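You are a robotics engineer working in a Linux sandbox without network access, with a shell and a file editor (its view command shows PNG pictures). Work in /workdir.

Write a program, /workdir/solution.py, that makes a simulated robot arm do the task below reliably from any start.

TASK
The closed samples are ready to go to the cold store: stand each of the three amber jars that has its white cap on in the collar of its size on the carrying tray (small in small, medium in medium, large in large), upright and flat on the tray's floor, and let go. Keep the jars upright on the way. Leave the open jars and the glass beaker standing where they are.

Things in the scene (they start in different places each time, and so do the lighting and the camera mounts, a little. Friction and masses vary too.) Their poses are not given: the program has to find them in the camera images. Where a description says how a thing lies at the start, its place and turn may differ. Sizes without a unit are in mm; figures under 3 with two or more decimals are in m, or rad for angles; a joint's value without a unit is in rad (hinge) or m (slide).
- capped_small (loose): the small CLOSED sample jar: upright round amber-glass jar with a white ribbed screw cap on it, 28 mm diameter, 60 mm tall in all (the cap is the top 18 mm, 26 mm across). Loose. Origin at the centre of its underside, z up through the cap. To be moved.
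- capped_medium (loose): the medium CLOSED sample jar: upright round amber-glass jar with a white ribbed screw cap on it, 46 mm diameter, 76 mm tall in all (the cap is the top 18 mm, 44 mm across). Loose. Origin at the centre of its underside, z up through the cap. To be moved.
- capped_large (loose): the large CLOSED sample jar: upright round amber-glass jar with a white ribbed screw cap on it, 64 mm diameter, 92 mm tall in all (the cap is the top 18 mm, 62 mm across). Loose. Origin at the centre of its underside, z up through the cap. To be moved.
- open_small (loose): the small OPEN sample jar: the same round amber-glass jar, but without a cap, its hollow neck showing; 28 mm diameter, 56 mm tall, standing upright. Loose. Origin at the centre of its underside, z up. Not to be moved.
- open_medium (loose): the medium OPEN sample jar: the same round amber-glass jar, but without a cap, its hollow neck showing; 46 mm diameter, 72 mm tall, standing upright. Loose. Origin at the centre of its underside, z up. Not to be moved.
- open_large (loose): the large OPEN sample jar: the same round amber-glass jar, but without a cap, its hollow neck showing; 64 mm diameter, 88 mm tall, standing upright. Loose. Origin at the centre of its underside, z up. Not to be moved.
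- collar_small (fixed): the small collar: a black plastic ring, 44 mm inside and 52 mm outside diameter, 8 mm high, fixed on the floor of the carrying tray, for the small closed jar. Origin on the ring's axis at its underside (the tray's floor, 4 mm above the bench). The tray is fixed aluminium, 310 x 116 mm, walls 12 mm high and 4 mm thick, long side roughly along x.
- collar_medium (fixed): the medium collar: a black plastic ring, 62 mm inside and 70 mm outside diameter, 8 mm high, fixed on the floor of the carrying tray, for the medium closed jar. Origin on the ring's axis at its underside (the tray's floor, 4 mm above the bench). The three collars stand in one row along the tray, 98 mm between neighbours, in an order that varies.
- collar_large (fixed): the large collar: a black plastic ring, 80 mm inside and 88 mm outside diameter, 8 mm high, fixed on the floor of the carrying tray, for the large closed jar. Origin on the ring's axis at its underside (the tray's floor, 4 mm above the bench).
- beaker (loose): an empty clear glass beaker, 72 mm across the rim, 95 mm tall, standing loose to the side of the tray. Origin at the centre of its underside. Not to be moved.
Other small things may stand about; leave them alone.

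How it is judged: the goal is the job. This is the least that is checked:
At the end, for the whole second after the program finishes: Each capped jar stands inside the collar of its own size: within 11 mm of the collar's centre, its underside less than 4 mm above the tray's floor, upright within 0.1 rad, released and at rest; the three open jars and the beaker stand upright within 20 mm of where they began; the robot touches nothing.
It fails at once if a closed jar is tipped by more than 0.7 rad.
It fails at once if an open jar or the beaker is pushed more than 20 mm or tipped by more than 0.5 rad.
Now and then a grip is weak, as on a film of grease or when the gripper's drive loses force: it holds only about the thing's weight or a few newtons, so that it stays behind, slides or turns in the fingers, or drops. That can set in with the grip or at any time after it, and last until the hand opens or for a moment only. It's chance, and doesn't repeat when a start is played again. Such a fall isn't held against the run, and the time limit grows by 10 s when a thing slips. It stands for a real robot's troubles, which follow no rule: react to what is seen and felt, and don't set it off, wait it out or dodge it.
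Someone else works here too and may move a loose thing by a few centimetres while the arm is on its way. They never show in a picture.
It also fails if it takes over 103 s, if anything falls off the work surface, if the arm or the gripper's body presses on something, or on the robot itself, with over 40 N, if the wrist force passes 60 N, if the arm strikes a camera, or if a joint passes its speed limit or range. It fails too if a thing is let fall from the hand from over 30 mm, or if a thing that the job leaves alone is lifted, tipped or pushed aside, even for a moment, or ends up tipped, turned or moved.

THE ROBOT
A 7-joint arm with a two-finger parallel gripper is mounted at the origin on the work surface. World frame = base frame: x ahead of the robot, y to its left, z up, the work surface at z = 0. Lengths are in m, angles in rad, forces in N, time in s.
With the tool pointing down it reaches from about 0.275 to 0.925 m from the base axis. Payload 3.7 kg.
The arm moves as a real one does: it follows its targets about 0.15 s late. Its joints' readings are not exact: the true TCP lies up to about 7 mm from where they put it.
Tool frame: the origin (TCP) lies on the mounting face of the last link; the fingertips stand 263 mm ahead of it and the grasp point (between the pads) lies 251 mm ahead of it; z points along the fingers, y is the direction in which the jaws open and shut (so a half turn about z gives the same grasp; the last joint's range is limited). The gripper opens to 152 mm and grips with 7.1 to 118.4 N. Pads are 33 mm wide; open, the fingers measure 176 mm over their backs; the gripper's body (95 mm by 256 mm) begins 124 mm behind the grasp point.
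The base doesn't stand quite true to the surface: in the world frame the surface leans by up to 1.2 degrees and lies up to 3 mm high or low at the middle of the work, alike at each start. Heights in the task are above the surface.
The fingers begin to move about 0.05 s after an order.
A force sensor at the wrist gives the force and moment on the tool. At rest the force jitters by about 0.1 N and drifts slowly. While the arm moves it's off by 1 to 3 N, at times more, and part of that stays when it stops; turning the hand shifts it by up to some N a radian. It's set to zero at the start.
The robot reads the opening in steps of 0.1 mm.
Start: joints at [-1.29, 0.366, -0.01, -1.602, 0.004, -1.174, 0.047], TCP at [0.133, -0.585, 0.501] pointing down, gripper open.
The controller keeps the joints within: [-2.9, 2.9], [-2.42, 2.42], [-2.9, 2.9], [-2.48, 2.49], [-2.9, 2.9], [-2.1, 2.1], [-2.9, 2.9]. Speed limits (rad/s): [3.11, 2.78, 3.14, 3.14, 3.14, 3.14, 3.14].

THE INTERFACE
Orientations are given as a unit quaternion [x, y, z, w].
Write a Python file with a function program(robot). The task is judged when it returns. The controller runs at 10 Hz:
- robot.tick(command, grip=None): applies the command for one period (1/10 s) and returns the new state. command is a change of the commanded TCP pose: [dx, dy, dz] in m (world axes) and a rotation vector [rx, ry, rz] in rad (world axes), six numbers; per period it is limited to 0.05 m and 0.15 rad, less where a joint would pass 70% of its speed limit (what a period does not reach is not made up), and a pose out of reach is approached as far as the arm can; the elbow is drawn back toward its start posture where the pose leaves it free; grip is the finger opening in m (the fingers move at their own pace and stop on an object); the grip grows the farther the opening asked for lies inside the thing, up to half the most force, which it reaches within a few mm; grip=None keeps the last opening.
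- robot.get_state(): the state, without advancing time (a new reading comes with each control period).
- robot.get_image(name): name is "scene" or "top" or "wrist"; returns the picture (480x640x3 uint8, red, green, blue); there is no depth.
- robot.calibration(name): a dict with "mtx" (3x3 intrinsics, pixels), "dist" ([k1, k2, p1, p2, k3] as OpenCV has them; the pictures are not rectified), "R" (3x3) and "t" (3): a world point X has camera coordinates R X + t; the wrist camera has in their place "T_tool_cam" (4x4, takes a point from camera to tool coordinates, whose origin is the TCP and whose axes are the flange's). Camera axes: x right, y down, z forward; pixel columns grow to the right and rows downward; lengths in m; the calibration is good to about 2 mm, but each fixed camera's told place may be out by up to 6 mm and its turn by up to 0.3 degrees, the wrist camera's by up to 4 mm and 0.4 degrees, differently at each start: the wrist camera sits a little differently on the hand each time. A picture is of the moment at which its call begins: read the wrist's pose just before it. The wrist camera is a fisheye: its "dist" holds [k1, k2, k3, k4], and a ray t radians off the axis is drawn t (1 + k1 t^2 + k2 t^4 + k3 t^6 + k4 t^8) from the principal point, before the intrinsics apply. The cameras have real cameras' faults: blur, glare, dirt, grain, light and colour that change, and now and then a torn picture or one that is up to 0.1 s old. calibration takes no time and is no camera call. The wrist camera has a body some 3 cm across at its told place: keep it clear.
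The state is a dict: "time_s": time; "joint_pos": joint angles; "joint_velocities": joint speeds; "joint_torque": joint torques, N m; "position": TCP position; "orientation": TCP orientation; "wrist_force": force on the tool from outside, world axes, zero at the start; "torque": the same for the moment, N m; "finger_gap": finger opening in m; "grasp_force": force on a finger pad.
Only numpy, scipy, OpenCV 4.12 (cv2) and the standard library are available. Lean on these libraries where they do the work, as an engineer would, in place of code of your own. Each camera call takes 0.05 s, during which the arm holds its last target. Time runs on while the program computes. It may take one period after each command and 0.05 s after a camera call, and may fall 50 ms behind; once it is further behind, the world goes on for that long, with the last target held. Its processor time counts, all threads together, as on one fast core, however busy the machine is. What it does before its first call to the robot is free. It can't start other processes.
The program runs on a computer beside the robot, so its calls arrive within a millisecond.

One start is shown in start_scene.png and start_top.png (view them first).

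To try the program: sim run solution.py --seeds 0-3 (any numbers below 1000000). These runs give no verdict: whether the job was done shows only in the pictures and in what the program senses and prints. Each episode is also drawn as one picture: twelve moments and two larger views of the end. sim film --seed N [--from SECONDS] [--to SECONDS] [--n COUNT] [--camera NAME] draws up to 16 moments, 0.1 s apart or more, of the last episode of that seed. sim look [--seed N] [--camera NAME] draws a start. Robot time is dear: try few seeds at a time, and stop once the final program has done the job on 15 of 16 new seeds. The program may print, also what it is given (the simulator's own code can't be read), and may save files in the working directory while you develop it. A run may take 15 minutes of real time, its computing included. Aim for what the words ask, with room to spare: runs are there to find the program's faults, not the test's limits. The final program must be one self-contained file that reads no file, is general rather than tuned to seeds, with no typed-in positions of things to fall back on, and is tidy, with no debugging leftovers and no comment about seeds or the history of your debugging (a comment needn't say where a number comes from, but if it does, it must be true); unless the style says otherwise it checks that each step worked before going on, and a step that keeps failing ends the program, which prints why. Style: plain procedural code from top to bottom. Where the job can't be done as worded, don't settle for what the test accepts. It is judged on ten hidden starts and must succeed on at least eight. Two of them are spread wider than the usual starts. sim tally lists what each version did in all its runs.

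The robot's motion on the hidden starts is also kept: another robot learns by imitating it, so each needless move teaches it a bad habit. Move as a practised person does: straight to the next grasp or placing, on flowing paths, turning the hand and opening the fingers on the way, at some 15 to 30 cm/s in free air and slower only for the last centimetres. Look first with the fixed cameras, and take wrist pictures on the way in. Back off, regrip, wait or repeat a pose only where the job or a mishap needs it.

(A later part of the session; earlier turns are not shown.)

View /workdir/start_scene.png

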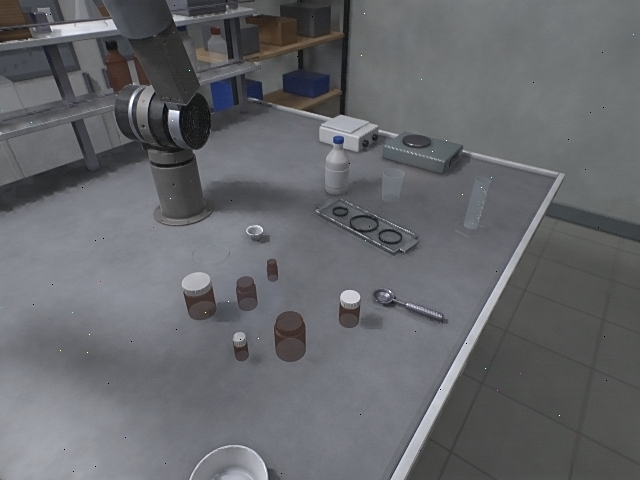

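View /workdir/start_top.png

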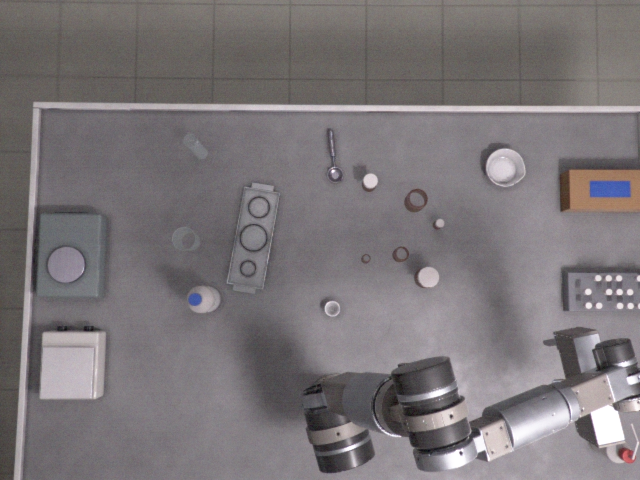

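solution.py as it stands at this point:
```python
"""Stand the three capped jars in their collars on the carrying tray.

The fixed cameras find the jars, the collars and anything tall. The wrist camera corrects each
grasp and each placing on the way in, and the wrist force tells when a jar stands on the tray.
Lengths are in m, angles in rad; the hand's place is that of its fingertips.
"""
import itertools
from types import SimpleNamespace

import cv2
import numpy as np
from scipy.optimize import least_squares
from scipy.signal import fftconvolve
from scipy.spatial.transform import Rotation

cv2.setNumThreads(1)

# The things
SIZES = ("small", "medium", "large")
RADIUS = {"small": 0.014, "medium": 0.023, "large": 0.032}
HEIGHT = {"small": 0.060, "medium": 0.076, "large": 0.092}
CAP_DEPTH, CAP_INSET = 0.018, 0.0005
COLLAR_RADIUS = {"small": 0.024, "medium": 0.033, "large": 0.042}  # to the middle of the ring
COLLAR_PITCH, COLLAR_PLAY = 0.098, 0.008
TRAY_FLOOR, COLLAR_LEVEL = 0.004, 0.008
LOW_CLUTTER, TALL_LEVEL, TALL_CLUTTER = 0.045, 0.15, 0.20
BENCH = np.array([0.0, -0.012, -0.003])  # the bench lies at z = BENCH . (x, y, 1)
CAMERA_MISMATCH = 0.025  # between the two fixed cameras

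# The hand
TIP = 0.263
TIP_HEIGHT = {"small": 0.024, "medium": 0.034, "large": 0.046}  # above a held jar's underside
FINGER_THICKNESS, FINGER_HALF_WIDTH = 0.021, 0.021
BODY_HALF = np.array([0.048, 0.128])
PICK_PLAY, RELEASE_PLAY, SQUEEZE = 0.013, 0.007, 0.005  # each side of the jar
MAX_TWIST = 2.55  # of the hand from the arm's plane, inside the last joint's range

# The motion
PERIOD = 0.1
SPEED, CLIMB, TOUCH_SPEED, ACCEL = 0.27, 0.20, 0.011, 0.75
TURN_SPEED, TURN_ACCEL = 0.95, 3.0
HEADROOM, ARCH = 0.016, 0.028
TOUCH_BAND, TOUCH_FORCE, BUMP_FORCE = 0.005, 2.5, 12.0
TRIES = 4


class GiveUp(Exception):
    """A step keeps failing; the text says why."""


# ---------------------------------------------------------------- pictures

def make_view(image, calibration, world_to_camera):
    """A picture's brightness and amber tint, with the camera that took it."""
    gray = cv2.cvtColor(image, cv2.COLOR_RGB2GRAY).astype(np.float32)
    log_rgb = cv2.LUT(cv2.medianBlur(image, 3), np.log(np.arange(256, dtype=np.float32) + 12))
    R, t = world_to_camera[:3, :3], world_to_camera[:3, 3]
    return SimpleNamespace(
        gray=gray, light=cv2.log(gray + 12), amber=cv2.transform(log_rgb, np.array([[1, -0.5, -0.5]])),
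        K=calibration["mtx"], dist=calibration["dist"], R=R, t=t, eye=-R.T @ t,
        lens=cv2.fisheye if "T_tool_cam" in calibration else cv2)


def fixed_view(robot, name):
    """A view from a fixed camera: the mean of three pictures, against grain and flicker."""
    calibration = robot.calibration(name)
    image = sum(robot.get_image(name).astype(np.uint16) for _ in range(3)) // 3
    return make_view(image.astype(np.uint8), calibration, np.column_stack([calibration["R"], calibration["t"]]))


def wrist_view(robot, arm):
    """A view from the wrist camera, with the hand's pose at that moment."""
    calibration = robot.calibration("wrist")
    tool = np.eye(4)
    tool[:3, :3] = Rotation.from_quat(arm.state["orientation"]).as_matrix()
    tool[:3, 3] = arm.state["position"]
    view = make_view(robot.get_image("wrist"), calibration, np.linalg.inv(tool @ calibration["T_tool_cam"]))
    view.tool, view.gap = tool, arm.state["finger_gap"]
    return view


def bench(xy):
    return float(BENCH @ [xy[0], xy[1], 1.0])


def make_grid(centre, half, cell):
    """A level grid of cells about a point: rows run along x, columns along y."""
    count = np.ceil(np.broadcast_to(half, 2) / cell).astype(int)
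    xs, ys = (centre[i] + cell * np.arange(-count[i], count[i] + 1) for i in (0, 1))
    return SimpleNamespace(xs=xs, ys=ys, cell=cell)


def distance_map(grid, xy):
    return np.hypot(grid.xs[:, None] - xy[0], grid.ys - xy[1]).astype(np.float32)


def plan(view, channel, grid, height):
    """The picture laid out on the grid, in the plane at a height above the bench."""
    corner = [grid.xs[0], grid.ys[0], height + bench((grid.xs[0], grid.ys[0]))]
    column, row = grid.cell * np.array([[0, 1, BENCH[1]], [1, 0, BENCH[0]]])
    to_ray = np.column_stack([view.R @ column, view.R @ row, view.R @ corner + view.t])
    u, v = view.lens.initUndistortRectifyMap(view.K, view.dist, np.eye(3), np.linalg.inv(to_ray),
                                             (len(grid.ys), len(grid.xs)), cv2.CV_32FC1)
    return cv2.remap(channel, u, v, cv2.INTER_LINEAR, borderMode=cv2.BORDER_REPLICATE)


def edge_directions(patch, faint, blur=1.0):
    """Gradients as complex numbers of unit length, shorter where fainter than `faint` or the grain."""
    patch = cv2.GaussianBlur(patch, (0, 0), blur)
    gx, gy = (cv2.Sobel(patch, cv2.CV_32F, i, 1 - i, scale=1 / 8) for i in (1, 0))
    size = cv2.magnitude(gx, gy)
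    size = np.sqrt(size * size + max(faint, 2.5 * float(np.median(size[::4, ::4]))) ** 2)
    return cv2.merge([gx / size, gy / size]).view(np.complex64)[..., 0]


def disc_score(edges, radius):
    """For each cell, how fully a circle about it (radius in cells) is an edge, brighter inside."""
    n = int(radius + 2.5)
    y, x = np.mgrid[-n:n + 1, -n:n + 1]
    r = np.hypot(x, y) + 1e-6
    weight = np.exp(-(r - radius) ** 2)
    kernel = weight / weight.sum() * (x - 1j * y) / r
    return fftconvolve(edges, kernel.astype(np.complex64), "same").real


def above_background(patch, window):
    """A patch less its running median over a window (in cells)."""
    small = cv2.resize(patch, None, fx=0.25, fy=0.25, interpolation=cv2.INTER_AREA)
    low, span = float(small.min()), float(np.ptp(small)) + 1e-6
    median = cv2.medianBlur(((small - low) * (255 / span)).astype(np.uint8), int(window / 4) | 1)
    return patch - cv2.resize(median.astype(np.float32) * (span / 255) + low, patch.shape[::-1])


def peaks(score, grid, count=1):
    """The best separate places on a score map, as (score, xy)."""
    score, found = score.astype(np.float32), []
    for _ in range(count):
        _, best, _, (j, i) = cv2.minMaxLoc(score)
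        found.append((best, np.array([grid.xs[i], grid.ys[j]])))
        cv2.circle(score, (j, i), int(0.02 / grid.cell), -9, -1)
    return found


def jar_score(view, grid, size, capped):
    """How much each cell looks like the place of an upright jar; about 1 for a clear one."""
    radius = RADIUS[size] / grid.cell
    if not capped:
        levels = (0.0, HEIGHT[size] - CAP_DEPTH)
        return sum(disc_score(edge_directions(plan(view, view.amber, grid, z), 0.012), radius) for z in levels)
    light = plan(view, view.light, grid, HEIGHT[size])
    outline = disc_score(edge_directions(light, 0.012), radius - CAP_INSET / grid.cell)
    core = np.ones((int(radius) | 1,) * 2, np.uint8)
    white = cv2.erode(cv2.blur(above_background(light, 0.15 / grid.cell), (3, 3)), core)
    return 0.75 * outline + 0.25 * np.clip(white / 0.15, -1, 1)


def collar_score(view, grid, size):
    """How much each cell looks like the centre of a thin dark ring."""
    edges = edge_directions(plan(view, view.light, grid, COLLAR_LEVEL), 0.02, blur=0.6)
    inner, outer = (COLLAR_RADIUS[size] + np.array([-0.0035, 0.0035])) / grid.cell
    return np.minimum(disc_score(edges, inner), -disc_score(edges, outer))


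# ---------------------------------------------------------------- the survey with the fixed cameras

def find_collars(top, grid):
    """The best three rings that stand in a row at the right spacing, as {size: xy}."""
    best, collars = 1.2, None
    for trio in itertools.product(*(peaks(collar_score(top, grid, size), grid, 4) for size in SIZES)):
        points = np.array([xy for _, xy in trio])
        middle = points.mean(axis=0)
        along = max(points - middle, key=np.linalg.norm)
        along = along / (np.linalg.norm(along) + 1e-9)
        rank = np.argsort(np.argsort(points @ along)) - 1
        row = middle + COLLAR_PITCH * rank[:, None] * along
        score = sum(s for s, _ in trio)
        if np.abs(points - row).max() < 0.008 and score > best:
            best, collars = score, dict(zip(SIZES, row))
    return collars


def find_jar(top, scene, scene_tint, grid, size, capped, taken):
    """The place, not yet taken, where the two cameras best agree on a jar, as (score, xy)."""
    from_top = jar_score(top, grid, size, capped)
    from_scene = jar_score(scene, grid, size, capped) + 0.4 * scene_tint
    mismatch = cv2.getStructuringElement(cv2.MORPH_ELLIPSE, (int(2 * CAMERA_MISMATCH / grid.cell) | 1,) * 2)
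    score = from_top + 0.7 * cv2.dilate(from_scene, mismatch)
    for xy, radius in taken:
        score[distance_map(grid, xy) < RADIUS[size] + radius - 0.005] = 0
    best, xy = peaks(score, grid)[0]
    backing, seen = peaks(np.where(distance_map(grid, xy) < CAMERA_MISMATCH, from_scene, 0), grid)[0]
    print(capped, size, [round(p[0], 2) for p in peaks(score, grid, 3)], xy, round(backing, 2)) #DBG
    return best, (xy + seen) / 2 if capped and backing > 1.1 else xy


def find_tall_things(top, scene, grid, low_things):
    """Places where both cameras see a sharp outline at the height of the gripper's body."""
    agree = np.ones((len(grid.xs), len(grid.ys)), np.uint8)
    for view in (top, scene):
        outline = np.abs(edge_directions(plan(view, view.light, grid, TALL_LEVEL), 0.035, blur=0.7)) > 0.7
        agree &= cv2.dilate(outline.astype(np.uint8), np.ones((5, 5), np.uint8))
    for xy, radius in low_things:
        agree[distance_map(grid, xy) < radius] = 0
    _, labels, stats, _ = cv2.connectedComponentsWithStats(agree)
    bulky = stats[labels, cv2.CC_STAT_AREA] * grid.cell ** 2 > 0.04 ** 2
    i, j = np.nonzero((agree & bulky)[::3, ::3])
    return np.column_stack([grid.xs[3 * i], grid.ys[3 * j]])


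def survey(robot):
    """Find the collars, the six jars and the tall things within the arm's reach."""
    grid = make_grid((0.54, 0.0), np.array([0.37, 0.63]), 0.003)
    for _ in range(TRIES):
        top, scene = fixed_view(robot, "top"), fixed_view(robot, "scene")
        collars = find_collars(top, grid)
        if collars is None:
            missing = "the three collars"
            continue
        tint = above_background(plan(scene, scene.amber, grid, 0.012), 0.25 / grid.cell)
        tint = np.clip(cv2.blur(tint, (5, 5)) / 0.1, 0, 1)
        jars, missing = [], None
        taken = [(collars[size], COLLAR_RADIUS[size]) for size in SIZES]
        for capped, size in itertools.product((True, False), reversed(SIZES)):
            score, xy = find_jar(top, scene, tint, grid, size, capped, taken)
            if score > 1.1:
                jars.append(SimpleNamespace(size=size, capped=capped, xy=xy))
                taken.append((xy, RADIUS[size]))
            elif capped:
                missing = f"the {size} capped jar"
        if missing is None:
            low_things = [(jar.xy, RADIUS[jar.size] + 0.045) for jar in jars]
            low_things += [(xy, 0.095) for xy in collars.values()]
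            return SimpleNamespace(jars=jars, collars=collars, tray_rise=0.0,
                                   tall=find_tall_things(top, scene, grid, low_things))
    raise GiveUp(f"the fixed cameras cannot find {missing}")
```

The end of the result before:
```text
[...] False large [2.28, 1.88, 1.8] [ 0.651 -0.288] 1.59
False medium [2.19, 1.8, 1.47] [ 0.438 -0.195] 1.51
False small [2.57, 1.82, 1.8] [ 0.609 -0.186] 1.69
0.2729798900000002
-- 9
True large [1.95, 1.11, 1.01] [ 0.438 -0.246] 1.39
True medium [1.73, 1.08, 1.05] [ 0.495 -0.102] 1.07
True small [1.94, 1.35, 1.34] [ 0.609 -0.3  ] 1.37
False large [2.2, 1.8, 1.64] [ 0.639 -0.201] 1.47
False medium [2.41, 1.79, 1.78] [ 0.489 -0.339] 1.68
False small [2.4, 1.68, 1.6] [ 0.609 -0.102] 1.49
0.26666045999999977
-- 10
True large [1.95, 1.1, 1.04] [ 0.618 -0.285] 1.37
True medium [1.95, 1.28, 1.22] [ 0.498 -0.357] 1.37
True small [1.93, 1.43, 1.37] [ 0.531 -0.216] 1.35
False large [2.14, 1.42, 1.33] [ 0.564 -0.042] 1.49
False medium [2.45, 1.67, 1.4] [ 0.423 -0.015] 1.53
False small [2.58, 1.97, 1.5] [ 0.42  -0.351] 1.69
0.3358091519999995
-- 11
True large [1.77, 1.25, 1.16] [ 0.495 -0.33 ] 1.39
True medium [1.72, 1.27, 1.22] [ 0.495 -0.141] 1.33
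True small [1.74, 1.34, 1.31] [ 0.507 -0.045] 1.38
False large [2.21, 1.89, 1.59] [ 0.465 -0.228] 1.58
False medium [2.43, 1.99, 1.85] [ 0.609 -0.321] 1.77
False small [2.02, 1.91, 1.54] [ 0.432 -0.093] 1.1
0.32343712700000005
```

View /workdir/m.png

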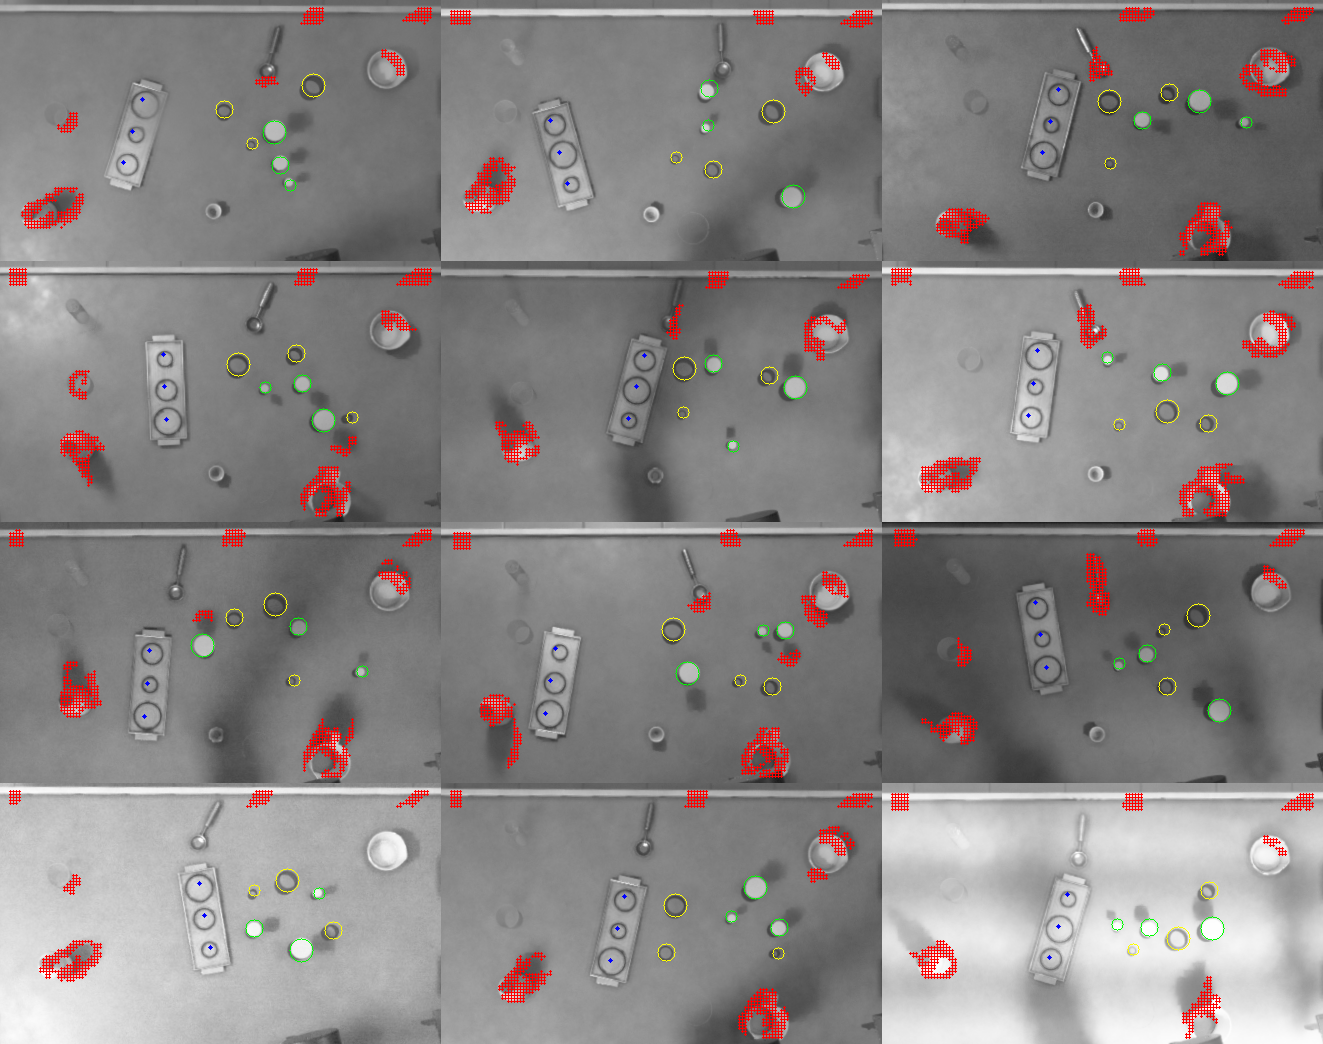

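```bash
cd /workdir; python3 - <<'E'
s=open('solution.py').read()
def rep(a,b,new):
    global s
    i=s.index(a); j=s.index(b,i) if b else len(s)
    s=s[:i]+new+s[j:]
s=s.replace("Lengths are in m, angles in rad; the hand's place is that of its fingertips.","Lengths are in m, angles in rad. Places are in the bench's frame (z = 0 on its surface), and the\nhand's place is that of its fingertips.")
rep("BENCH = ","CAMERA_MISMATCH",'''
# The installation: the bench's pose in the base frame, and how far the fixed cameras may disagree
BENCH = np.eye(4)
BENCH[:3, :3] = Rotation.from_rotvec([-0.012, 0.0, 0.0]).as_matrix()
BENCH[2, 3] = -0.003
''')
s=s.replace("CAMERA_MISMATCH = 0.025  # between the two fixed cameras","CAMERA_MISMATCH = 0.025")
s=s.replace("world_to_camera","bench_to_camera")
s=s.replace('np.column_stack([calibration["R"], calibration["t"]]))','np.column_stack([calibration["R"], calibration["t"]]) @ BENCH)')
s=s.replace("0.04 ** 2","0.055 ** 2")
rep("def wrist_view","def make_grid",'''def tool_pose(state):
    """The tool frame in the bench's frame, as the joints read."""
    pose = np.eye(4)
    pose[:3, :3] = Rotation.from_quat(state["orientation"]).as_matrix()
    pose[:3, 3] = state["position"]
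    return np.linalg.inv(BENCH) @ pose


def wrist_view(robot, arm):
    """A view from the wrist camera, with the hand's pose at that moment."""
    calibration, tool = robot.calibration("wrist"), tool_pose(arm.state)
    view = make_view(robot.get_image("wrist"), calibration, np.linalg.inv(tool @ calibration["T_tool_cam"]))
    view.tool, view.gap = tool, arm.state["finger_gap"]
    arm.step = PERIOD + PICTURE_TIME
    return view


''')
rep("def plan(","    u, v =",'''def plan(view, channel, grid, height):
    """The picture laid out on the grid, in the plane at a height above the bench."""
    corner = view.R @ [grid.xs[0], grid.ys[0], height] + view.t
    to_ray = np.column_stack([grid.cell * view.R[:, 1], grid.cell * view.R[:, 0], corner])
''')
rep("# The motion","class GiveUp",'''# The motion
PERIOD, PICTURE_TIME = 0.1, 0.05
SPEED, CLIMB, ACCEL, BRAKE = 0.27, 0.20, 0.9, 0.6
TURN_SPEED, TURN_ACCEL = 0.95, 3.0
HEADROOM, ARCH = 0.016, 0.028  # of a path over the things below it, and its rise above that
TOUCH_SPEED, TOUCH_EASE, TOUCH_BAND = 0.011, 0.3, 0.004
TOUCH_FORCE, BUMP_FORCE, FIRM_GRIP = 4.0, 12.0, 25.0
LOOK_RANGE, LOOKOUT_HEIGHT = 0.14, 0.19
TRIES, PATIENCE = 4, 120  # attempts at a jar; periods for a move


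''')
s+='''

# ---------------------------------------------------------------- measuring with the wrist camera

def sample(view, channel, points):
    """The wrist picture's values at points in space (an array of any shape by 3)."""
    rays = points.reshape(-1, 3) @ view.R.T + view.t
    pixels = cv2.fisheye.distortPoints((rays[:, :2] / rays[:, 2:])[None], view.K, view.dist)
    pixels = pixels.astype(np.float32).reshape(len(points), -1, 2)
    return cv2.remap(channel, pixels, None, cv2.INTER_LINEAR).reshape(points.shape[:-1])


def in_sight(view, points):
    """Whether points are clear of the gripper's body and fingers, seen from the wrist camera."""
    eye, points = ((p - view.tool[:3, 3]) @ view.tool[:3, :3] for p in (view.eye, np.asarray(points)))
    at_body, at_tips = (eye + (points - eye) * (z - eye[2]) / (points[..., 2:] - eye[2]) for z in (BODY_FACE, TIP))
    behind_hand = (at_tips[..., 0] < FINGER_HALF_WIDTH) & (abs(at_tips[..., 1]) < view.gap / 2 + 0.04)
    return (at_body[..., 0] > BODY_HALF[0] + 0.004) & ~behind_hand


def compass(count):
    angles = np.linspace(0, 2 * np.pi, count, endpoint=False)
    return np.column_stack([np.cos(angles), np.sin(angles), np.zeros(count)])


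def outline_contrast(view, size, bases):
    """How well a capped jar standing at each of the given places explains the wrist picture.

    It adds up the contrast across the cap's top edge and across the near halves of the two edges
    of the amber glass, which stay clear when the cap is seen against the bright tray.
    """
    glass = view.amber - 0.25 * view.light
    around = compass(32)
    near = around[around @ (view.eye - bases.mean(axis=0)) > 0]
    cap, total = RADIUS[size] - CAP_INSET, 0.0
    for channel, sign, spokes, radius, level in ((view.light, 0.6, around, cap, HEIGHT[size]),
                                                 (glass, -1.0, near, cap, HEIGHT[size] - CAP_DEPTH),
                                                 (glass, 1.0, near, RADIUS[size], 0.0)):
        inside, outside = (sample(view, channel, bases[:, None] + spokes * (radius + side) + [0, 0, level])
                           for side in (-0.0011, 0.0011))
        total = total + np.sqrt(np.clip(sign * (inside - outside), 0, 0.5) + 0.01).mean(axis=1) - 0.1
    return total


def summit(values, places):
    """The place of the highest value, refined between samples by those nearly as high."""
    weights = np.clip(values - 0.88 * values.max(), 0, None) + 1e-12
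    return weights @ places / weights.sum()


def fit_jar(view, size, guess, level):
    """The exact place of a capped jar within a few mm of a guess, and how clear it is."""
    steps = np.arange(-6, 7) * 0.001
    bases = np.array([(guess[0] + dx, guess[1] + dy, level) for dx in steps for dy in steps])
    contrast = outline_contrast(view, size, bases)
    return summit(contrast, bases[:, :2]), float(contrast.max())


def spot_jar(view, world, jar, reach):
    """A jar's place within reach of where it was last seen, or None."""
    grid = make_grid(jar.xy, reach + RADIUS[jar.size] + 0.008, 0.002 if reach < 0.1 else 0.003)
    score = jar_score(view, grid, jar.size, jar.capped)
    distance = distance_map(grid, jar.xy)
    score = np.where(distance < reach, score - 0.08 * distance / reach, 0)
    for other in world.jars:
        if other is not jar:
            score[distance_map(grid, other.xy) < 0.022] = 0
    best, xy = peaks(score, grid)[0]
    if DBG: print("   spot", jar.size, jar.capped, round(best, 2), np.round(xy * 1000)) #DBG
    return xy if best > (0.78 if jar.capped else 0.85) else None


def sight_jar(view, world, jar, reach=0.075):
    """The exact place of a capped jar on the bench or the tray, or None if it is not seen."""
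    spotted = spot_jar(view, world, jar, reach)
    xy, contrast = fit_jar(view, jar.size, jar.xy if spotted is None else spotted, ground(world, jar.xy))
    if DBG: print("   fit", np.round(xy * 1000, 1), round(contrast, 2)) #DBG
    return xy if spotted is not None or contrast > CLEAR_OUTLINE else None


def ground(world, xy):
    """The height of what a jar at this place stands on."""
    on_tray = any(np.linalg.norm(xy - collar) < 0.055 for collar in world.collars.values())
    return TRAY_FLOOR + world.tray_rise if on_tray else 0.0


def held_base(tool, hold, slide=0.0):
    """Where the underside of the held jar is, for a pose of the tool and a slide in the fingers."""
    return tool[:3, 3] + tool[:3, :3] @ hold.base + np.multiply.outer(slide, tool[:3, 2])


def sight_slide(view, size, hold):
    """How far down the fingers the held jar is seen, or None if it is not clear."""
    slides = np.arange(-0.008, HEIGHT[size] - TIP_HEIGHT[size], 0.001)
    contrast = outline_contrast(view, size, held_base(view.tool, hold, slides))
    if DBG: print("   slide %.1f %.2f" % (1000 * summit(contrast, slides), contrast.max())) #DBG
    return summit(contrast, slides) if contrast.max() > CLEAR_OUTLINE else None


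def sight_tray(view, world):
    """Fit the row of collars to a wrist picture: their places and the tray's rise, or None."""
    centres, level = np.array([world.collars[size] for size in SIZES]), COLLAR_LEVEL + world.tray_rise
    spokes = np.tile(compass(48), (3, 1))
    radii = np.repeat([COLLAR_RADIUS[size] for size in SIZES], 48)

    def rings():
        return np.repeat(np.column_stack([centres, [level] * 3]), 48, axis=0) + radii[:, None] * spokes

    def darkness(points, directions):
        inner, middle, outer = (sample(view, view.light, points + side * directions) for side in (-0.005, 0, 0.005))
        return np.clip(np.minimum(inner, outer) - middle, 0, 0.6)

    seen = in_sight(view, rings())
    if seen.sum() < 45:
        return None
    steps = np.arange(-8, 9) * 0.0025
    shifts = np.array([(dx, dy, 0) for dx in steps for dy in steps])
    some = np.flatnonzero(seen)[::3]
    dark = np.sqrt(darkness(rings()[some] + shifts[:, None], spokes[some])).mean(axis=1)
    centres = centres + shifts[dark.argmax(), :2]

    offsets = np.arange(-9, 10) * 0.0005
    for _ in range(2):
        points, middle = rings(), np.append(centres.mean(axis=0), level)
        dark = darkness(points[:, None] + offsets[:, None] * spokes[:, None], spokes[:, None])
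        used = seen & (dark.max(axis=1) > 0.08)
        if used.sum() < 30:
            return None
        errors = dark[used] ** 2 @ offsets / (dark[used] ** 2).sum(axis=1)
        lever, out = (points - middle)[used], spokes[used]
        model = np.column_stack([out[:, :2], (out * lever).sum(axis=1), np.cross(lever, out)[:, 2]])
        model = np.vstack([model, [[0, 0, 0.05, 0], [0, 0, 0, 0.05]]])  # scale and turn are nearly known
        errors = np.append(errors, [0, 0]) * 1000
        fit = least_squares(lambda x: model @ x - errors, np.zeros(4), lambda x: model, loss="cauchy", f_scale=0.6)
        dx, dy, scale, turn = fit.x / 1000
        moved = view.eye + (middle + [dx, dy, 0] - view.eye) / (1 + scale)
        centres, level = moved[:2] + (centres - middle[:2]) @ turn_matrix(turn).T, moved[2]
    agreeing = np.sum(abs(fit.fun) < 1.0)
    if DBG: print("   tray", np.round(centres.ravel() * 1000, 1), round(1000 * (level - COLLAR_LEVEL), 1), agreeing, seen.sum()) #DBG
    return np.append(centres, level - COLLAR_LEVEL) if agreeing > max(30, 0.5 * seen.sum()) else None


def agreed(sightings, tolerance=0.004):
    """The mean of the newest sighting and those just before that agree with it, or None."""
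    recent = [s for s in sightings[-3:] if s is not None]
    if not sightings or sightings[-1] is None:
        return None
    same = [s for s in recent if np.abs(s - recent[-1]).max() < tolerance]
    return np.mean(same, axis=0) if len(same) > 1 else None


# ---------------------------------------------------------------- planning

def turn_matrix(yaw):
    return np.array([[np.cos(yaw), -np.sin(yaw)], [np.sin(yaw), np.cos(yaw)]])


def crowding(world, jar, xy, yaws, play):
    """For each yaw, the cost of the fingers and the body coming close to other things at a place."""
    def box_distance(points, centre, half):
        local = np.array([(points - xy) @ turn_matrix(yaw) for yaw in yaws])
        return np.linalg.norm(np.maximum(np.abs(np.abs(local) - centre) - half, 0), axis=-1)

    others = [other for other in world.jars if other is not jar]
    finger = (0, RADIUS[jar.size] + play + FINGER_THICKNESS / 2), (FINGER_HALF_WIDTH, FINGER_THICKNESS / 2)
    room = box_distance(np.array([other.xy for other in others]), *finger) - [RADIUS[other.size] for other in others]
    cost = (np.clip(1 - room / 0.022, 0, None) ** 2).sum(axis=1) * 8
    tall = world.tall[np.linalg.norm(world.tall - xy, axis=1) < 0.18]
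    if len(tall):
        cost += (np.clip(1 - box_distance(tall, 0, BODY_HALF) / 0.03, 0, None) ** 2).max(axis=1) * 3
    return cost + 100 * (abs(yaws - np.arctan2(xy[1], xy[0])) > MAX_TWIST)


def placing_cost(world, jar):
    """Jaws along the row keep the gripper's body over the tray and all the collars in view."""
    row = world.collars["large"] - world.collars["small"]
    askew = np.cos(YAWS - np.arctan2(row[1], row[0])) ** 2
    return crowding(world, jar, world.collars[jar.size], YAWS, RELEASE_PLAY) + 1.2 * askew ** 2


def placing_yaw(world, jar, yaw):
    return YAWS[np.argmin(placing_cost(world, jar) + 0.5 * abs(YAWS - yaw))]


def picking_yaw(world, jar, yaw):
    """The yaw with room for the fingers that needs the least turning, to the jar and on to the tray."""
    onward = (placing_cost(world, jar) + 0.4 * abs(YAWS[:, None] - YAWS)).min(axis=1)
    return YAWS[np.argmin(crowding(world, jar, jar.xy, YAWS, PICK_PLAY) + 0.5 * abs(YAWS - yaw) + onward)]


def skyline(world, start, end, carried=None):
    """The height of the tallest thing near the straight way between two places."""
    def distance(points):
        way = end - start
        share = np.clip((points - start) @ way / (way @ way + 1e-9), 0, 1)
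        return np.linalg.norm(points - start - np.multiply.outer(share, way), axis=-1)

    heights = [HEIGHT[jar.size] for jar in world.jars
               if jar is not carried and distance(jar.xy) < RADIUS[jar.size] + 0.09]
    ahead = world.tall[np.linalg.norm(world.tall - end, axis=1) > 0.075]
    if np.any(distance(ahead) < 0.07):
        heights.append(TALL_CLUTTER)
    return max(heights + [LOW_CLUTTER])


# ---------------------------------------------------------------- moving

def fingertips(state):
    return tool_pose(state)[:3] @ [0, 0, TIP, 1]


def take_arm(robot):
    """The commanded motion, starting from where the arm stands."""
    state = robot.get_state()
    tool = tool_pose(state)
    return SimpleNamespace(state=state, place=fingertips(state), yaw=np.arctan2(tool[1, 0], tool[0, 0]),
                           velocity=np.zeros(3), spin=0.0, step=PERIOD, forces=[state["wrist_force"]],
                           position=np.array(state["position"]), rotation=Rotation.from_quat(state["orientation"]),
                           jaw_middle=0.0)


def drive(robot, arm, velocity=(0, 0, 0), spin=0.0, grip=None):
    """One control period toward a velocity of the hand, within the limits on acceleration."""
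    change = velocity - arm.velocity
    arm.velocity = arm.velocity + change * min(1.0, ACCEL * arm.step / (np.linalg.norm(change) + 1e-9))
    arm.spin += np.clip(spin - arm.spin, -TURN_ACCEL * arm.step, TURN_ACCEL * arm.step)
    arm.place = arm.place + arm.velocity * arm.step
    arm.yaw += arm.spin * arm.step
    position = BENCH[:3] @ np.append(arm.place + [0, 0, TIP], 1)
    rotation = Rotation.from_matrix(BENCH[:3, :3]) * Rotation.from_euler("xz", [np.pi, arm.yaw])
    arm.state = robot.tick(np.append(position - arm.position, (rotation * arm.rotation.inv()).as_rotvec()), grip)
    arm.position, arm.rotation, arm.step = position, rotation, PERIOD
    arm.forces = arm.forces[-5:] + [arm.state["wrist_force"]]


def felt(arm):
    """The newest wrist force, less that of the moments before."""
    return arm.forces[-1] - np.median(arm.forces[:-1], axis=0)


def give_way(robot, arm, grip=None):
    """Stop at once where the hand is, taking back the lead that the target has on it."""
    arm.place, arm.velocity, arm.spin = fingertips(arm.state), np.zeros(3), 0.0
    drive(robot, arm, grip=grip)


def closing_speed(distance, top, step, brake=BRAKE):
    """The signed speed, up to `top`, from which braking ends after the distance."""
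    half = brake * step / 2
    return np.sign(distance) * min(top, np.sqrt(2 * brake * abs(distance) + half ** 2) - half, abs(distance) / step)


def steer(robot, arm, goal, yaw, floor, may_descend, grip=None, landing=False):
    """One period of a move that rises to the floor height, arches over and comes down on the goal.

    The hand goes below the floor height only when allowed and in line with the goal. A landing
    eases into a slow speed above the goal and keeps it. Returns whether the hand is in line.
    """
    way, height, turn = goal[:2] - arm.place[:2], arm.place[2], yaw - arm.yaw
    distance = np.linalg.norm(way)
    low = height < floor - HEADROOM
    in_line = distance < (0.010 if height < floor else 0.006) and abs(turn) < 0.12
    speed = closing_speed(distance, SPEED, arm.step)
    time_left = max(distance / SPEED + speed / (2 * BRAKE), np.sqrt(2 * distance / BRAKE) if distance < 0.06 else 0)
    spin = closing_speed(turn, min(TURN_SPEED, abs(turn) / max(time_left - 0.35, arm.step)), arm.step, TURN_ACCEL / 1.5)
    arch = floor + ARCH * min(1.0, np.sqrt(max(distance - speed * arm.step, 0) / 0.1))
    if in_line and may_descend and landing:
        above = max(height - goal[2] - TOUCH_BAND, 0)
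        climb = -min(CLIMB, TOUCH_SPEED + above / (TOUCH_EASE + arm.step / 2))
    elif in_line and may_descend:
        climb = closing_speed(goal[2] - height, CLIMB, arm.step)
    elif height < floor or (arm.velocity[2] > 0.01 and height < arch):
        climb = closing_speed(arch - height, CLIMB, arm.step)
    else:
        glide = min((height - floor) / max(time_left, abs(turn) / TURN_SPEED, arm.step), CLIMB)
        climb = -min(glide, max(height - arch, 0) / arm.step, closing_speed(height - floor + 0.008, CLIMB, arm.step))
    if low and not in_line:
        speed = spin = 0.0
    velocity = np.append(way / (distance + 1e-9) * speed, climb)
    drive(robot, arm, velocity * min(1.0, 1.1 * SPEED / (np.linalg.norm(velocity) + 1e-9)), spin, grip)
    return in_line


def go_to(robot, arm, world, goal, grip=None):
    """Move the empty hand to a place above the things, and stop there."""
    for _ in range(PATIENCE):
        floor = max(skyline(world, arm.place[:2], goal[:2]) + HEADROOM, goal[2])
        steer(robot, arm, goal, arm.yaw, floor, True, grip)
        if np.linalg.norm(fingertips(arm.state) - goal) < 0.008:
            return
    raise GiveUp("the hand cannot reach a place to look from")


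# ---------------------------------------------------------------- the steps of the job

def find_again(robot, arm, world, jar):
    """Look for a jar that is not where it was: from above and behind it, then with the fixed cameras."""
    lookout = np.append(jar.xy - turn_matrix(arm.yaw) @ [0.05, 0], LOOKOUT_HEIGHT)
    go_to(robot, arm, world, lookout)
    for reach in (0.09, 0.2, 0.2):
        xy = spot_jar(wrist_view(robot, arm), world, jar, reach)
        if xy is not None:
            jar.xy = xy
            return
        drive(robot, arm)
    taken = [(other.xy, RADIUS[other.size]) for other in world.jars if other is not jar]
    top, scene = fixed_view(robot, "top"), fixed_view(robot, "scene")
    score, xy = find_jar(top, scene, amber_tint(scene), jar.size, True, taken)
    if score < JAR_FOUND:
        raise GiveUp(f"the {jar.size} jar is nowhere to be seen standing upright")
    jar.xy = xy


def reach_for(robot, arm, world, jar):
    """Bring the open fingers down around a jar, following it with the wrist camera."""
    opening = 2 * (RADIUS[jar.size] + PICK_PLAY)
    yaw = picking_yaw(world, jar, arm.yaw)
    sightings, sure, misses = [], False, 0
    for period in range(PATIENCE):
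        level, tips = ground(world, jar.xy), fingertips(arm.state)
        top, depth = level + HEIGHT[jar.size], level + TIP_HEIGHT[jar.size]
        over_jar = np.linalg.norm(tips[:2] - jar.xy) < 0.02
        if np.linalg.norm(tips[:2] - jar.xy) < LOOK_RANGE and (arm.place[2] > depth + 0.015 or not sure):
            view = wrist_view(robot, arm)
            sightings.append(sight_jar(view, world, jar))
            xy = agreed(sightings)
            misses = misses + 1 if xy is None and over_jar else 0
            if xy is not None:
                jar.xy, sure = xy, True
            elif misses > 1 and tips[2] > top:
                sure = False
            if misses > 6 and not sure:
                print(f"the {jar.size} jar is not where it was")
                find_again(robot, arm, world, jar)
                return False
            if tips[2] > top + HEADROOM:
                watch_neighbour(view, world, jar, period)
                yaw = picking_yaw(world, jar, yaw)
        goal = np.append(jar.xy + turn_matrix(yaw) @ [0, arm.jaw_middle], depth)
        floor = skyline(world, arm.place[:2], goal[:2]) + HEADROOM
        steer(robot, arm, goal, yaw, floor, sure, opening if over_jar or arm.place[2] > floor - HEADROOM else None)
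        if np.linalg.norm(felt(arm)) > BUMP_FORCE:
            print(f"the fingers met something on the way to the {jar.size} jar")
            give_way(robot, arm)
            find_again(robot, arm, world, jar)
            return False
        if np.linalg.norm(fingertips(arm.state) - goal) < 0.004:
            return True
    raise GiveUp(f"the hand cannot reach the {jar.size} jar")


def watch_neighbour(view, world, jar, turn):
    """Update the place of one of the jars near the fingers, each in turn."""
    near = [other for other in world.jars if other is not jar and np.linalg.norm(other.xy - jar.xy) < 0.15
            and in_sight(view, [[*other.xy, 0], [*other.xy, HEIGHT[other.size]]]).all()]
    if near:
        other = near[turn % len(near)]
        xy = spot_jar(view, world, other, 0.06)
        if xy is not None:
            other.xy = xy


def grasp(robot, arm, world, jar):
    """Close on the jar. Returns how it sits in the hand, or None if the grip is not firm."""
    width = 2 * RADIUS[jar.size]
    for _ in range(6):
        drive(robot, arm, grip=width - 2 * SQUEEZE)
        if arm.state["grasp_force"] > FIRM_GRIP and abs(arm.state["finger_gap"] - width) < 0.004:
            break
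    else:
        print(f"no firm grip on the {jar.size} jar")
        let_go(robot, arm, jar)
        return None
    view, level = wrist_view(robot, arm), ground(world, jar.xy)
    xy, contrast = fit_jar(view, jar.size, jar.xy, level)
    base = np.linalg.solve(view.tool, [*(xy if contrast > CLEAR_OUTLINE else jar.xy), level, 1])[:3]
    if contrast > CLEAR_OUTLINE:
        arm.jaw_middle = base[1]
    base[1] = arm.jaw_middle
    print("grasp", jar.size, "t %.1f" % arm.state["time_s"], np.round(xy * 1000), np.round(base * 1000, 1), round(contrast, 2), np.round(arm.state["wrist_force"], 1), round(arm.yaw, 2)) #DBG
    return SimpleNamespace(base=base, gap=arm.state["finger_gap"], slide=0.0, slipped=False)


def let_go(robot, arm, jar):
    """Open the fingers clear of the jar."""
    opening = 2 * (RADIUS[jar.size] + RELEASE_PLAY)
    give_way(robot, arm, opening)
    for _ in range(10):
        if arm.state["finger_gap"] > opening - RELEASE_PLAY:
            return
        drive(robot, arm)
    raise GiveUp("the fingers do not open")


def carry(robot, arm, world, jar, hold):
    """Carry the held jar to its collar and lower it until it stands. False if it is lost on the way."""
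    yaw = placing_yaw(world, jar, arm.yaw)
    trays, slides, sure, blind = [], [], False, 0
    for period in range(PATIENCE):
        tips = fingertips(arm.state)
        if arm.state["finger_gap"] < hold.gap - 0.005:
            return False
        base = held_base(tool_pose(arm.state), hold, hold.slide)
        if base[2] > 0.0 or period == 0:
            jar.xy = base[:2]
        near = np.linalg.norm(tips[:2] - world.collars[jar.size]) < LOOK_RANGE - 0.04
        if (near and (base[2] > 0.025 or not sure)) or (not near and period % 3 == 2):
            view = wrist_view(robot, arm)
            slides.append(sight_slide(view, jar.size, hold))
            slide = agreed(slides, 0.003)
            if slide is not None and abs(slide - hold.slide) > 0.004:
                hold.slide, hold.slipped = slide, True
            if near:
                trays.append(sight_tray(view, world))
                tray = agreed(trays)
                if tray is not None:
                    world.collars, world.tray_rise, sure = dict(zip(SIZES, tray[:6].reshape(3, 2))), tray[6], True
                blind += not sure
                if blind > 30:
                    raise GiveUp("the wrist camera cannot make out the collars")
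        hang = hold.base[2] - TIP + hold.slide
        goal = np.append(world.collars[jar.size] - turn_matrix(yaw) @ (hold.base[:2] * [1, -1]), TRAY_FLOOR + hang)
        floor = skyline(world, arm.place[:2], goal[:2], jar) + HEADROOM + hang
        doubt = 0.005 if hold.slipped else 0.0
        in_line = steer(robot, arm, goal + [0, 0, doubt], yaw, floor, sure, landing=True)
        above = fingertips(arm.state)[2] - goal[2]
        if in_line and sure and felt(arm)[2] > (TOUCH_FORCE if above < 0.012 + doubt else BUMP_FORCE) or above < -0.010 - doubt and in_line:
            print("touch", jar.size, "t %.1f" % arm.state["time_s"], np.round(goal * 1000), "above %.1f rise %.1f slide %.1f" % (above * 1000, world.tray_rise * 1000, hold.slide * 1000), np.round(felt(arm), 1), round(arm.yaw, 2)) #DBG
            jar.xy = world.collars[jar.size]
            return True
    raise GiveUp(f"the {jar.size} jar cannot be brought to its collar")


def is_seated(view, world, jar):
    """Whether the wrist picture shows the jar standing inside its collar."""
    xy = sight_jar(view, world, jar, 0.05)
    if xy is None:
        return False
    jar.xy = xy
    print("seated", jar.size, np.round((xy - world.collars[jar.size]) * 1000, 1)) #DBG
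    return np.linalg.norm(xy - world.collars[jar.size]) < COLLAR_PLAY


def move_jar(robot, arm, world, jar):
    """Pick one jar and stand it in its collar, trying again after a mishap."""
    for _ in range(TRIES):
        if not reach_for(robot, arm, world, jar):
            continue
        hold = grasp(robot, arm, world, jar)
        if hold is None:
            continue
        if not carry(robot, arm, world, jar, hold):
            print(f"the {jar.size} jar slipped out of the fingers")
            continue
        let_go(robot, arm, jar)
        for _ in range(3):
            drive(robot, arm, (0, 0, 0.08))
            if is_seated(wrist_view(robot, arm), world, jar):
                return
        print(f"the {jar.size} jar does not stand in its collar")
    raise GiveUp(f"the {jar.size} jar is not in its collar after {TRIES} attempts")


def program(robot):
    try:
        world = survey(robot)
        arm = take_arm(robot)
        jars = sorted((jar for jar in world.jars if jar.capped), key=lambda jar: np.linalg.norm(jar.xy - arm.place[:2]))
        for jar in jars:
            move_jar(robot, arm, world, jar)
        go_to(robot, arm, world, np.append(arm.place[:2], max(HEIGHT.values()) + 0.04))
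        view = wrist_view(robot, arm) #DBG
        print([is_seated(view, world, jar) for jar in jars]) #DBG
        print("all three jars stand in their collars")
    except GiveUp as reason:
        print("stopped:", reason)
'''
s=s.replace("TIP = 0.263\n","TIP, BODY_FACE = 0.263, 0.127  # ahead of the TCP\n").replace("# The motion","YAWS = np.arange(-3.2, 3.21, 0.05)\n\n# Scores that count as a find\nJAR_FOUND, CLEAR_OUTLINE = 1.1, 0.55\nDBG = True #DBG\n\n# The motion").replace("range\n\nYAWS","range\nYAWS")
s=s.replace("def find_jar(top, scene, scene_tint, grid, size, capped, taken):",'''def search_grid():
    """The bench ahead of the robot, within the arm's reach."""
    return make_grid((0.54, 0.0), np.array([0.37, 0.63]), 0.003)


def amber_tint(scene):
    """For each cell of the search grid, whether the scene camera sees amber there, from 0 to 1."""
    grid = search_grid()
    tint = above_background(plan(scene, scene.amber, grid, 0.012), 0.25 / grid.cell)
    return np.clip(cv2.blur(tint, (5, 5)) / 0.1, 0, 1)


def find_jar(top, scene, scene_tint, size, capped, taken):''').replace("    from_top = jar_score","    grid = search_grid()\n    from_top = jar_score")
rep("        tint = above_background(plan(scene, scene.amber, grid, 0.012), 0.25 / grid.cell)\n        tint","        jars, missing","        tint = amber_tint(scene)\n")
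s=s.replace("    grid = make_grid((0.54, 0.0), np.array([0.37, 0.63]), 0.003)\n    for","    grid = search_grid()\n    for").replace("tint, grid, size","tint, size").replace("score > 1.1:","score > JAR_FOUND:")
open('solution.py','w').write(s)
E
cat > t7.py <<'E'
import solution as S, pickle, time, numpy as np
from types import SimpleNamespace as N
cal,log=pickle.load(open('ex0.pkl','rb'))
class R:
    def calibration(s,n): return cal[n]
    def get_image(s,n): return s.im
r=R();u=np.array([.098,-.0125]);u*=.098/np.hypot(*u);c=np.array([.565,.208])
jar=N(size='small',capped=True,xy=np.array([.641,-.017]))
J=[jar,N(size='medium',capped=True,xy=np.array([.596,-.178])),N(size='large',capped=False,xy=np.array([.48,-.195])),N(size='small',capped=False,xy=np.array([.441,-.051])),N(size='medium',capped=False,xy=np.array([.444,-.318]))]
w=N(jars=J,collars=dict(small=c,medium=c-u,large=c+u),tray_rise=0.,tall=np.zeros((0,2)))
for l in log:
    if l[0]=='img' and l[1]=='wrist':
        t=l[3]['time_s'];r.im=l[2];t0=time.process_time();v=S.wrist_view(r,N(state=l[3]));print(t)
        if 2.<t<5.1:
            S.sight_jar(v,w,jar); S.picking_yaw(w,jar,-1.5)
        if 1.5<t<3.3:
            for j in J[1:]: print(S.in_sight(v,[[*j.xy,0]]),end='');S.spot_jar(v,w,j,.06)
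        if 6<t<6.3:
            xy,c_=S.fit_jar(v,'small',np.array([.637,-.026]),0);hold=N(base=np.linalg.solve(v.tool,[*xy,0,1])[:3]);print(hold,c_)
        if 6<t<11.8: S.sight_slide(v,'small',hold)
        if 9<t<16: S.sight_tray(v,w)
        if 14<t<16: jar.xy=c; S.sight_jar(v,w,jar)
        print('      cpu %.3f'%(time.process_time()-t0),end=' ')
E
python3 t7.py
```

```text
0.1
      cpu 0.057 0.35
      cpu 0.026 0.7
      cpu 0.004 1.05
      cpu 0.003 1.4
      cpu 0.003 1.75
[False]   spot medium True 0.29 [ 592. -196.]
[False]   spot large False 0.34 [ 468. -223.]
[False]   spot small False 0.23 [433.  -3.]
[ True]   spot medium False 1.06 [ 442. -322.]
      cpu 0.027 2.1
   spot small True 0.36 [657. -89.]
   fit [644.6 -19.9] 0.09
[ True]   spot medium True 0.98 [ 592. -184.]
[ True]   spot large False 0.91 [ 478. -203.]
[False]   spot small False 0.92 [439. -73.]
[ True]   spot medium False 0.96 [ 446. -322.]
      cpu 0.033 2.45
   spot small True 0.69 [715.  -5.]
   fit [637.8 -16.3] 0.09
[ True]   spot medium True 0.98 [ 594. -186.]
[ True]   spot large False 0.86 [ 478. -205.]
[False]   spot small False 1.44 [433. -59.]
[ True]   spot medium False 1.25 [ 442. -330.]
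      cpu 0.032 2.8
   spot small True 0.97 [637. -25.]
   fit [636.6 -25.4] 0.73
[ True]   spot medium True 0.98 [ 594. -186.]
[ True]   spot large False 1.0 [ 478. -205.]
[ True]   spot small False 1.34 [433. -59.]
[ True]   spot medium False 1.09 [ 442. -332.]
      cpu 0.032 2.95
   spot small True 0.96 [637. -25.]
   fit [637.  -25.8] 0.78
[ True]   spot medium True 0.98 [ 594. -186.]
[ True]   spot large False 1.03 [ 478. -207.]
[ True]   spot small False 1.3 [433. -61.]
[ True]   spot medium False 1.12 [ 442. -332.]
      cpu 0.031 3.1
   spot small True 0.97 [637. -25.]
   fit [636.6 -25.8] 0.8
[ True]   spot medium True 0.98 [ 594. -186.]
[ True]   spot large False 1.04 [ 478. -207.]
[ True]   spot small False 1.3 [433. -61.]
[ True]   spot medium False 1.11 [ 442. -332.]
      cpu 0.032 3.25
   spot small True 0.97 [637. -25.]
   fit [636.7 -25.8] 0.79
[ True]   spot medium True 0.98 [ 594. -186.]
[ True]   spot large False 1.01 [ 478. -207.]
[ True]   spot small False 1.26 [433. -61.]
[ True]   spot medium False 1.11 [ 442. -332.]
      cpu 0.031 3.4
   spot small True 0.97 [637. -25.]
   fit [636.7 -25.9] 0.76
      cpu 0.014 3.55
   spot small True 0.97 [637. -25.]
   fit [636.8 -25.6] 0.79
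      cpu 0.014 3.7
   spot small True 0.97 [637. -25.]
   fit [636.6 -25.6] 0.83
      cpu 0.014 3.85
   spot small True 0.96 [637. -25.]
   fit [636.6 -25.5] 0.8
      cpu 0.014 4.0
   spot small True 0.96 [637. -25.]
   fit [636.6 -25.5] 0.81
      cpu 0.014 4.15
   spot small True 0.96 [637. -25.]
   fit [636.7 -25.5] 0.79
      cpu 0.014 4.3
   spot small True 0.96 [637. -25.]
   fit [636.8 -25.3] 0.82
      cpu 0.014 4.45
   spot small True 0.96 [637. -25.]
   fit [636.7 -25.3] 0.84
      cpu 0.014 4.6
   spot small True 0.96 [637. -25.]
   fit [636.7 -25.3] 0.83
      cpu 0.014 5.05
   spot small True 0.96 [637. -25.]
   fit [636.8 -25.1] 0.83
      cpu 0.014 6.2
namespace(base=array([0.00296426, 0.0010681 , 0.29281142])) 0.740540623664856
   slide 0.7 0.75
      cpu 0.009 6.45
   slide 0.8 0.76
      cpu 0.004 6.7
   slide 0.0 0.73
      cpu 0.004 6.95
   slide 0.1 0.72
      cpu 0.004 7.2
   slide -0.0 0.70
      cpu 0.004 7.45
   slide -0.0 0.70
      cpu 0.004 7.7
   slide -0.2 0.68
      cpu 0.004 7.95
   slide -0.3 0.67
      cpu 0.004 8.2
   slide -0.3 0.68
      cpu 0.004 8.45
   slide 1.3 0.75
      cpu 0.004 8.7
   slide -2.6 0.65
      cpu 0.004 8.95
   slide 0.3 0.52
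      cpu 0.004 9.2
   slide -3.1 0.59
      cpu 0.004 9.45
   slide -3.1 0.57
      cpu 0.004 9.7
   slide 0.8 0.64
   tray [561.4 198.8 464.1 210.4 658.7 187.2] -1.3 64 65
      cpu 0.015 9.95
   slide 1.2 0.60
   tray [561.6 198.7 464.3 210.3 658.9 187.1] -1.9 76 79
      cpu 0.015 10.1
   slide 0.3 0.59
   tray [561.6 198.6 464.3 210.6 658.9 186.7] -1.0 78 81
      cpu 0.014 10.25
   slide 2.6 0.62
   tray [561.6 198.7 464.3 210.4 658.9 186.9] -1.1 79 79
      cpu 0.015 10.4
   slide 2.5 0.70
   tray [561.5 198.8 464.3 210.7 658.8 187. ] -1.4 71 73
      cpu 0.015 10.55
   slide 1.3 0.69
   tray [561.6 198.8 464.3 210.8 658.9 186.9] -1.3 67 69
      cpu 0.014 10.7
   slide 0.1 0.67
   tray [561.5 199.  464.3 210.8 658.8 187.1] -0.8 62 63
      cpu 0.023 10.85
   slide -2.4 0.61
   tray [561.7 198.9 464.4 210.6 659.  187.2] -1.0 57 59
      cpu 0.015 11.0
   slide 0.9 0.56
   tray [561.5 199.  464.3 210.8 658.8 187.2] -0.9 55 55
      cpu 0.013 11.15
   slide -1.8 0.60
   tray [561.7 199.2 464.4 210.9 658.9 187.4] -1.8 45 49
      cpu 0.013 11.3
   slide -3.3 0.61
   tray [561.8 199.1 464.5 210.8 659.1 187.5] -2.1 41 45
      cpu 0.015 11.75
   slide -4.0 0.59
   tray [561.6 199.4 464.3 211.3 658.8 187.5] -0.9 42 45
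      cpu 0.013 14.7
   spot small True 0.7 [545. 216.]
   fit [560. 202.] 0.48
      cpu 0.011 14.95
   spot small True 0.71 [545. 216.]
   fit [560. 202.] 0.49
      cpu 0.009 15.2
   spot small True 0.7 [583. 214.]
   fit [560. 202.] 0.48
      cpu 0.009 15.45
   tray [561.4 199.4 464.2 211.3 658.7 187.5] 5.8 47 50
   spot small True 0.68 [597. 174.]
   fit [560.1 202.2] 0.6
      cpu 0.019 15.7
   tray [561.4 199.3 464.1 211.1 658.7 187.6] -0.9 67 67
   spot small True 0.62 [535. 220.]
   fit [560.1 202.3] 0.56
      cpu 0.021 15.95
   tray [561.4 198.9 464.1 210.7 658.7 187.2] -1.1 76 79
   spot small True 0.63 [599. 192.]
   fit [560.4 202. ] 0.51
      cpu 0.022 16.1
      cpu 0.003 16.45
      cpu 0.003 16.8
      cpu 0.003 17.15
      cpu 0.003 17.5
      cpu 0.003 17.85
      cpu 0.002 18.2
      cpu 0.002 18.55
      cpu 0.002
```

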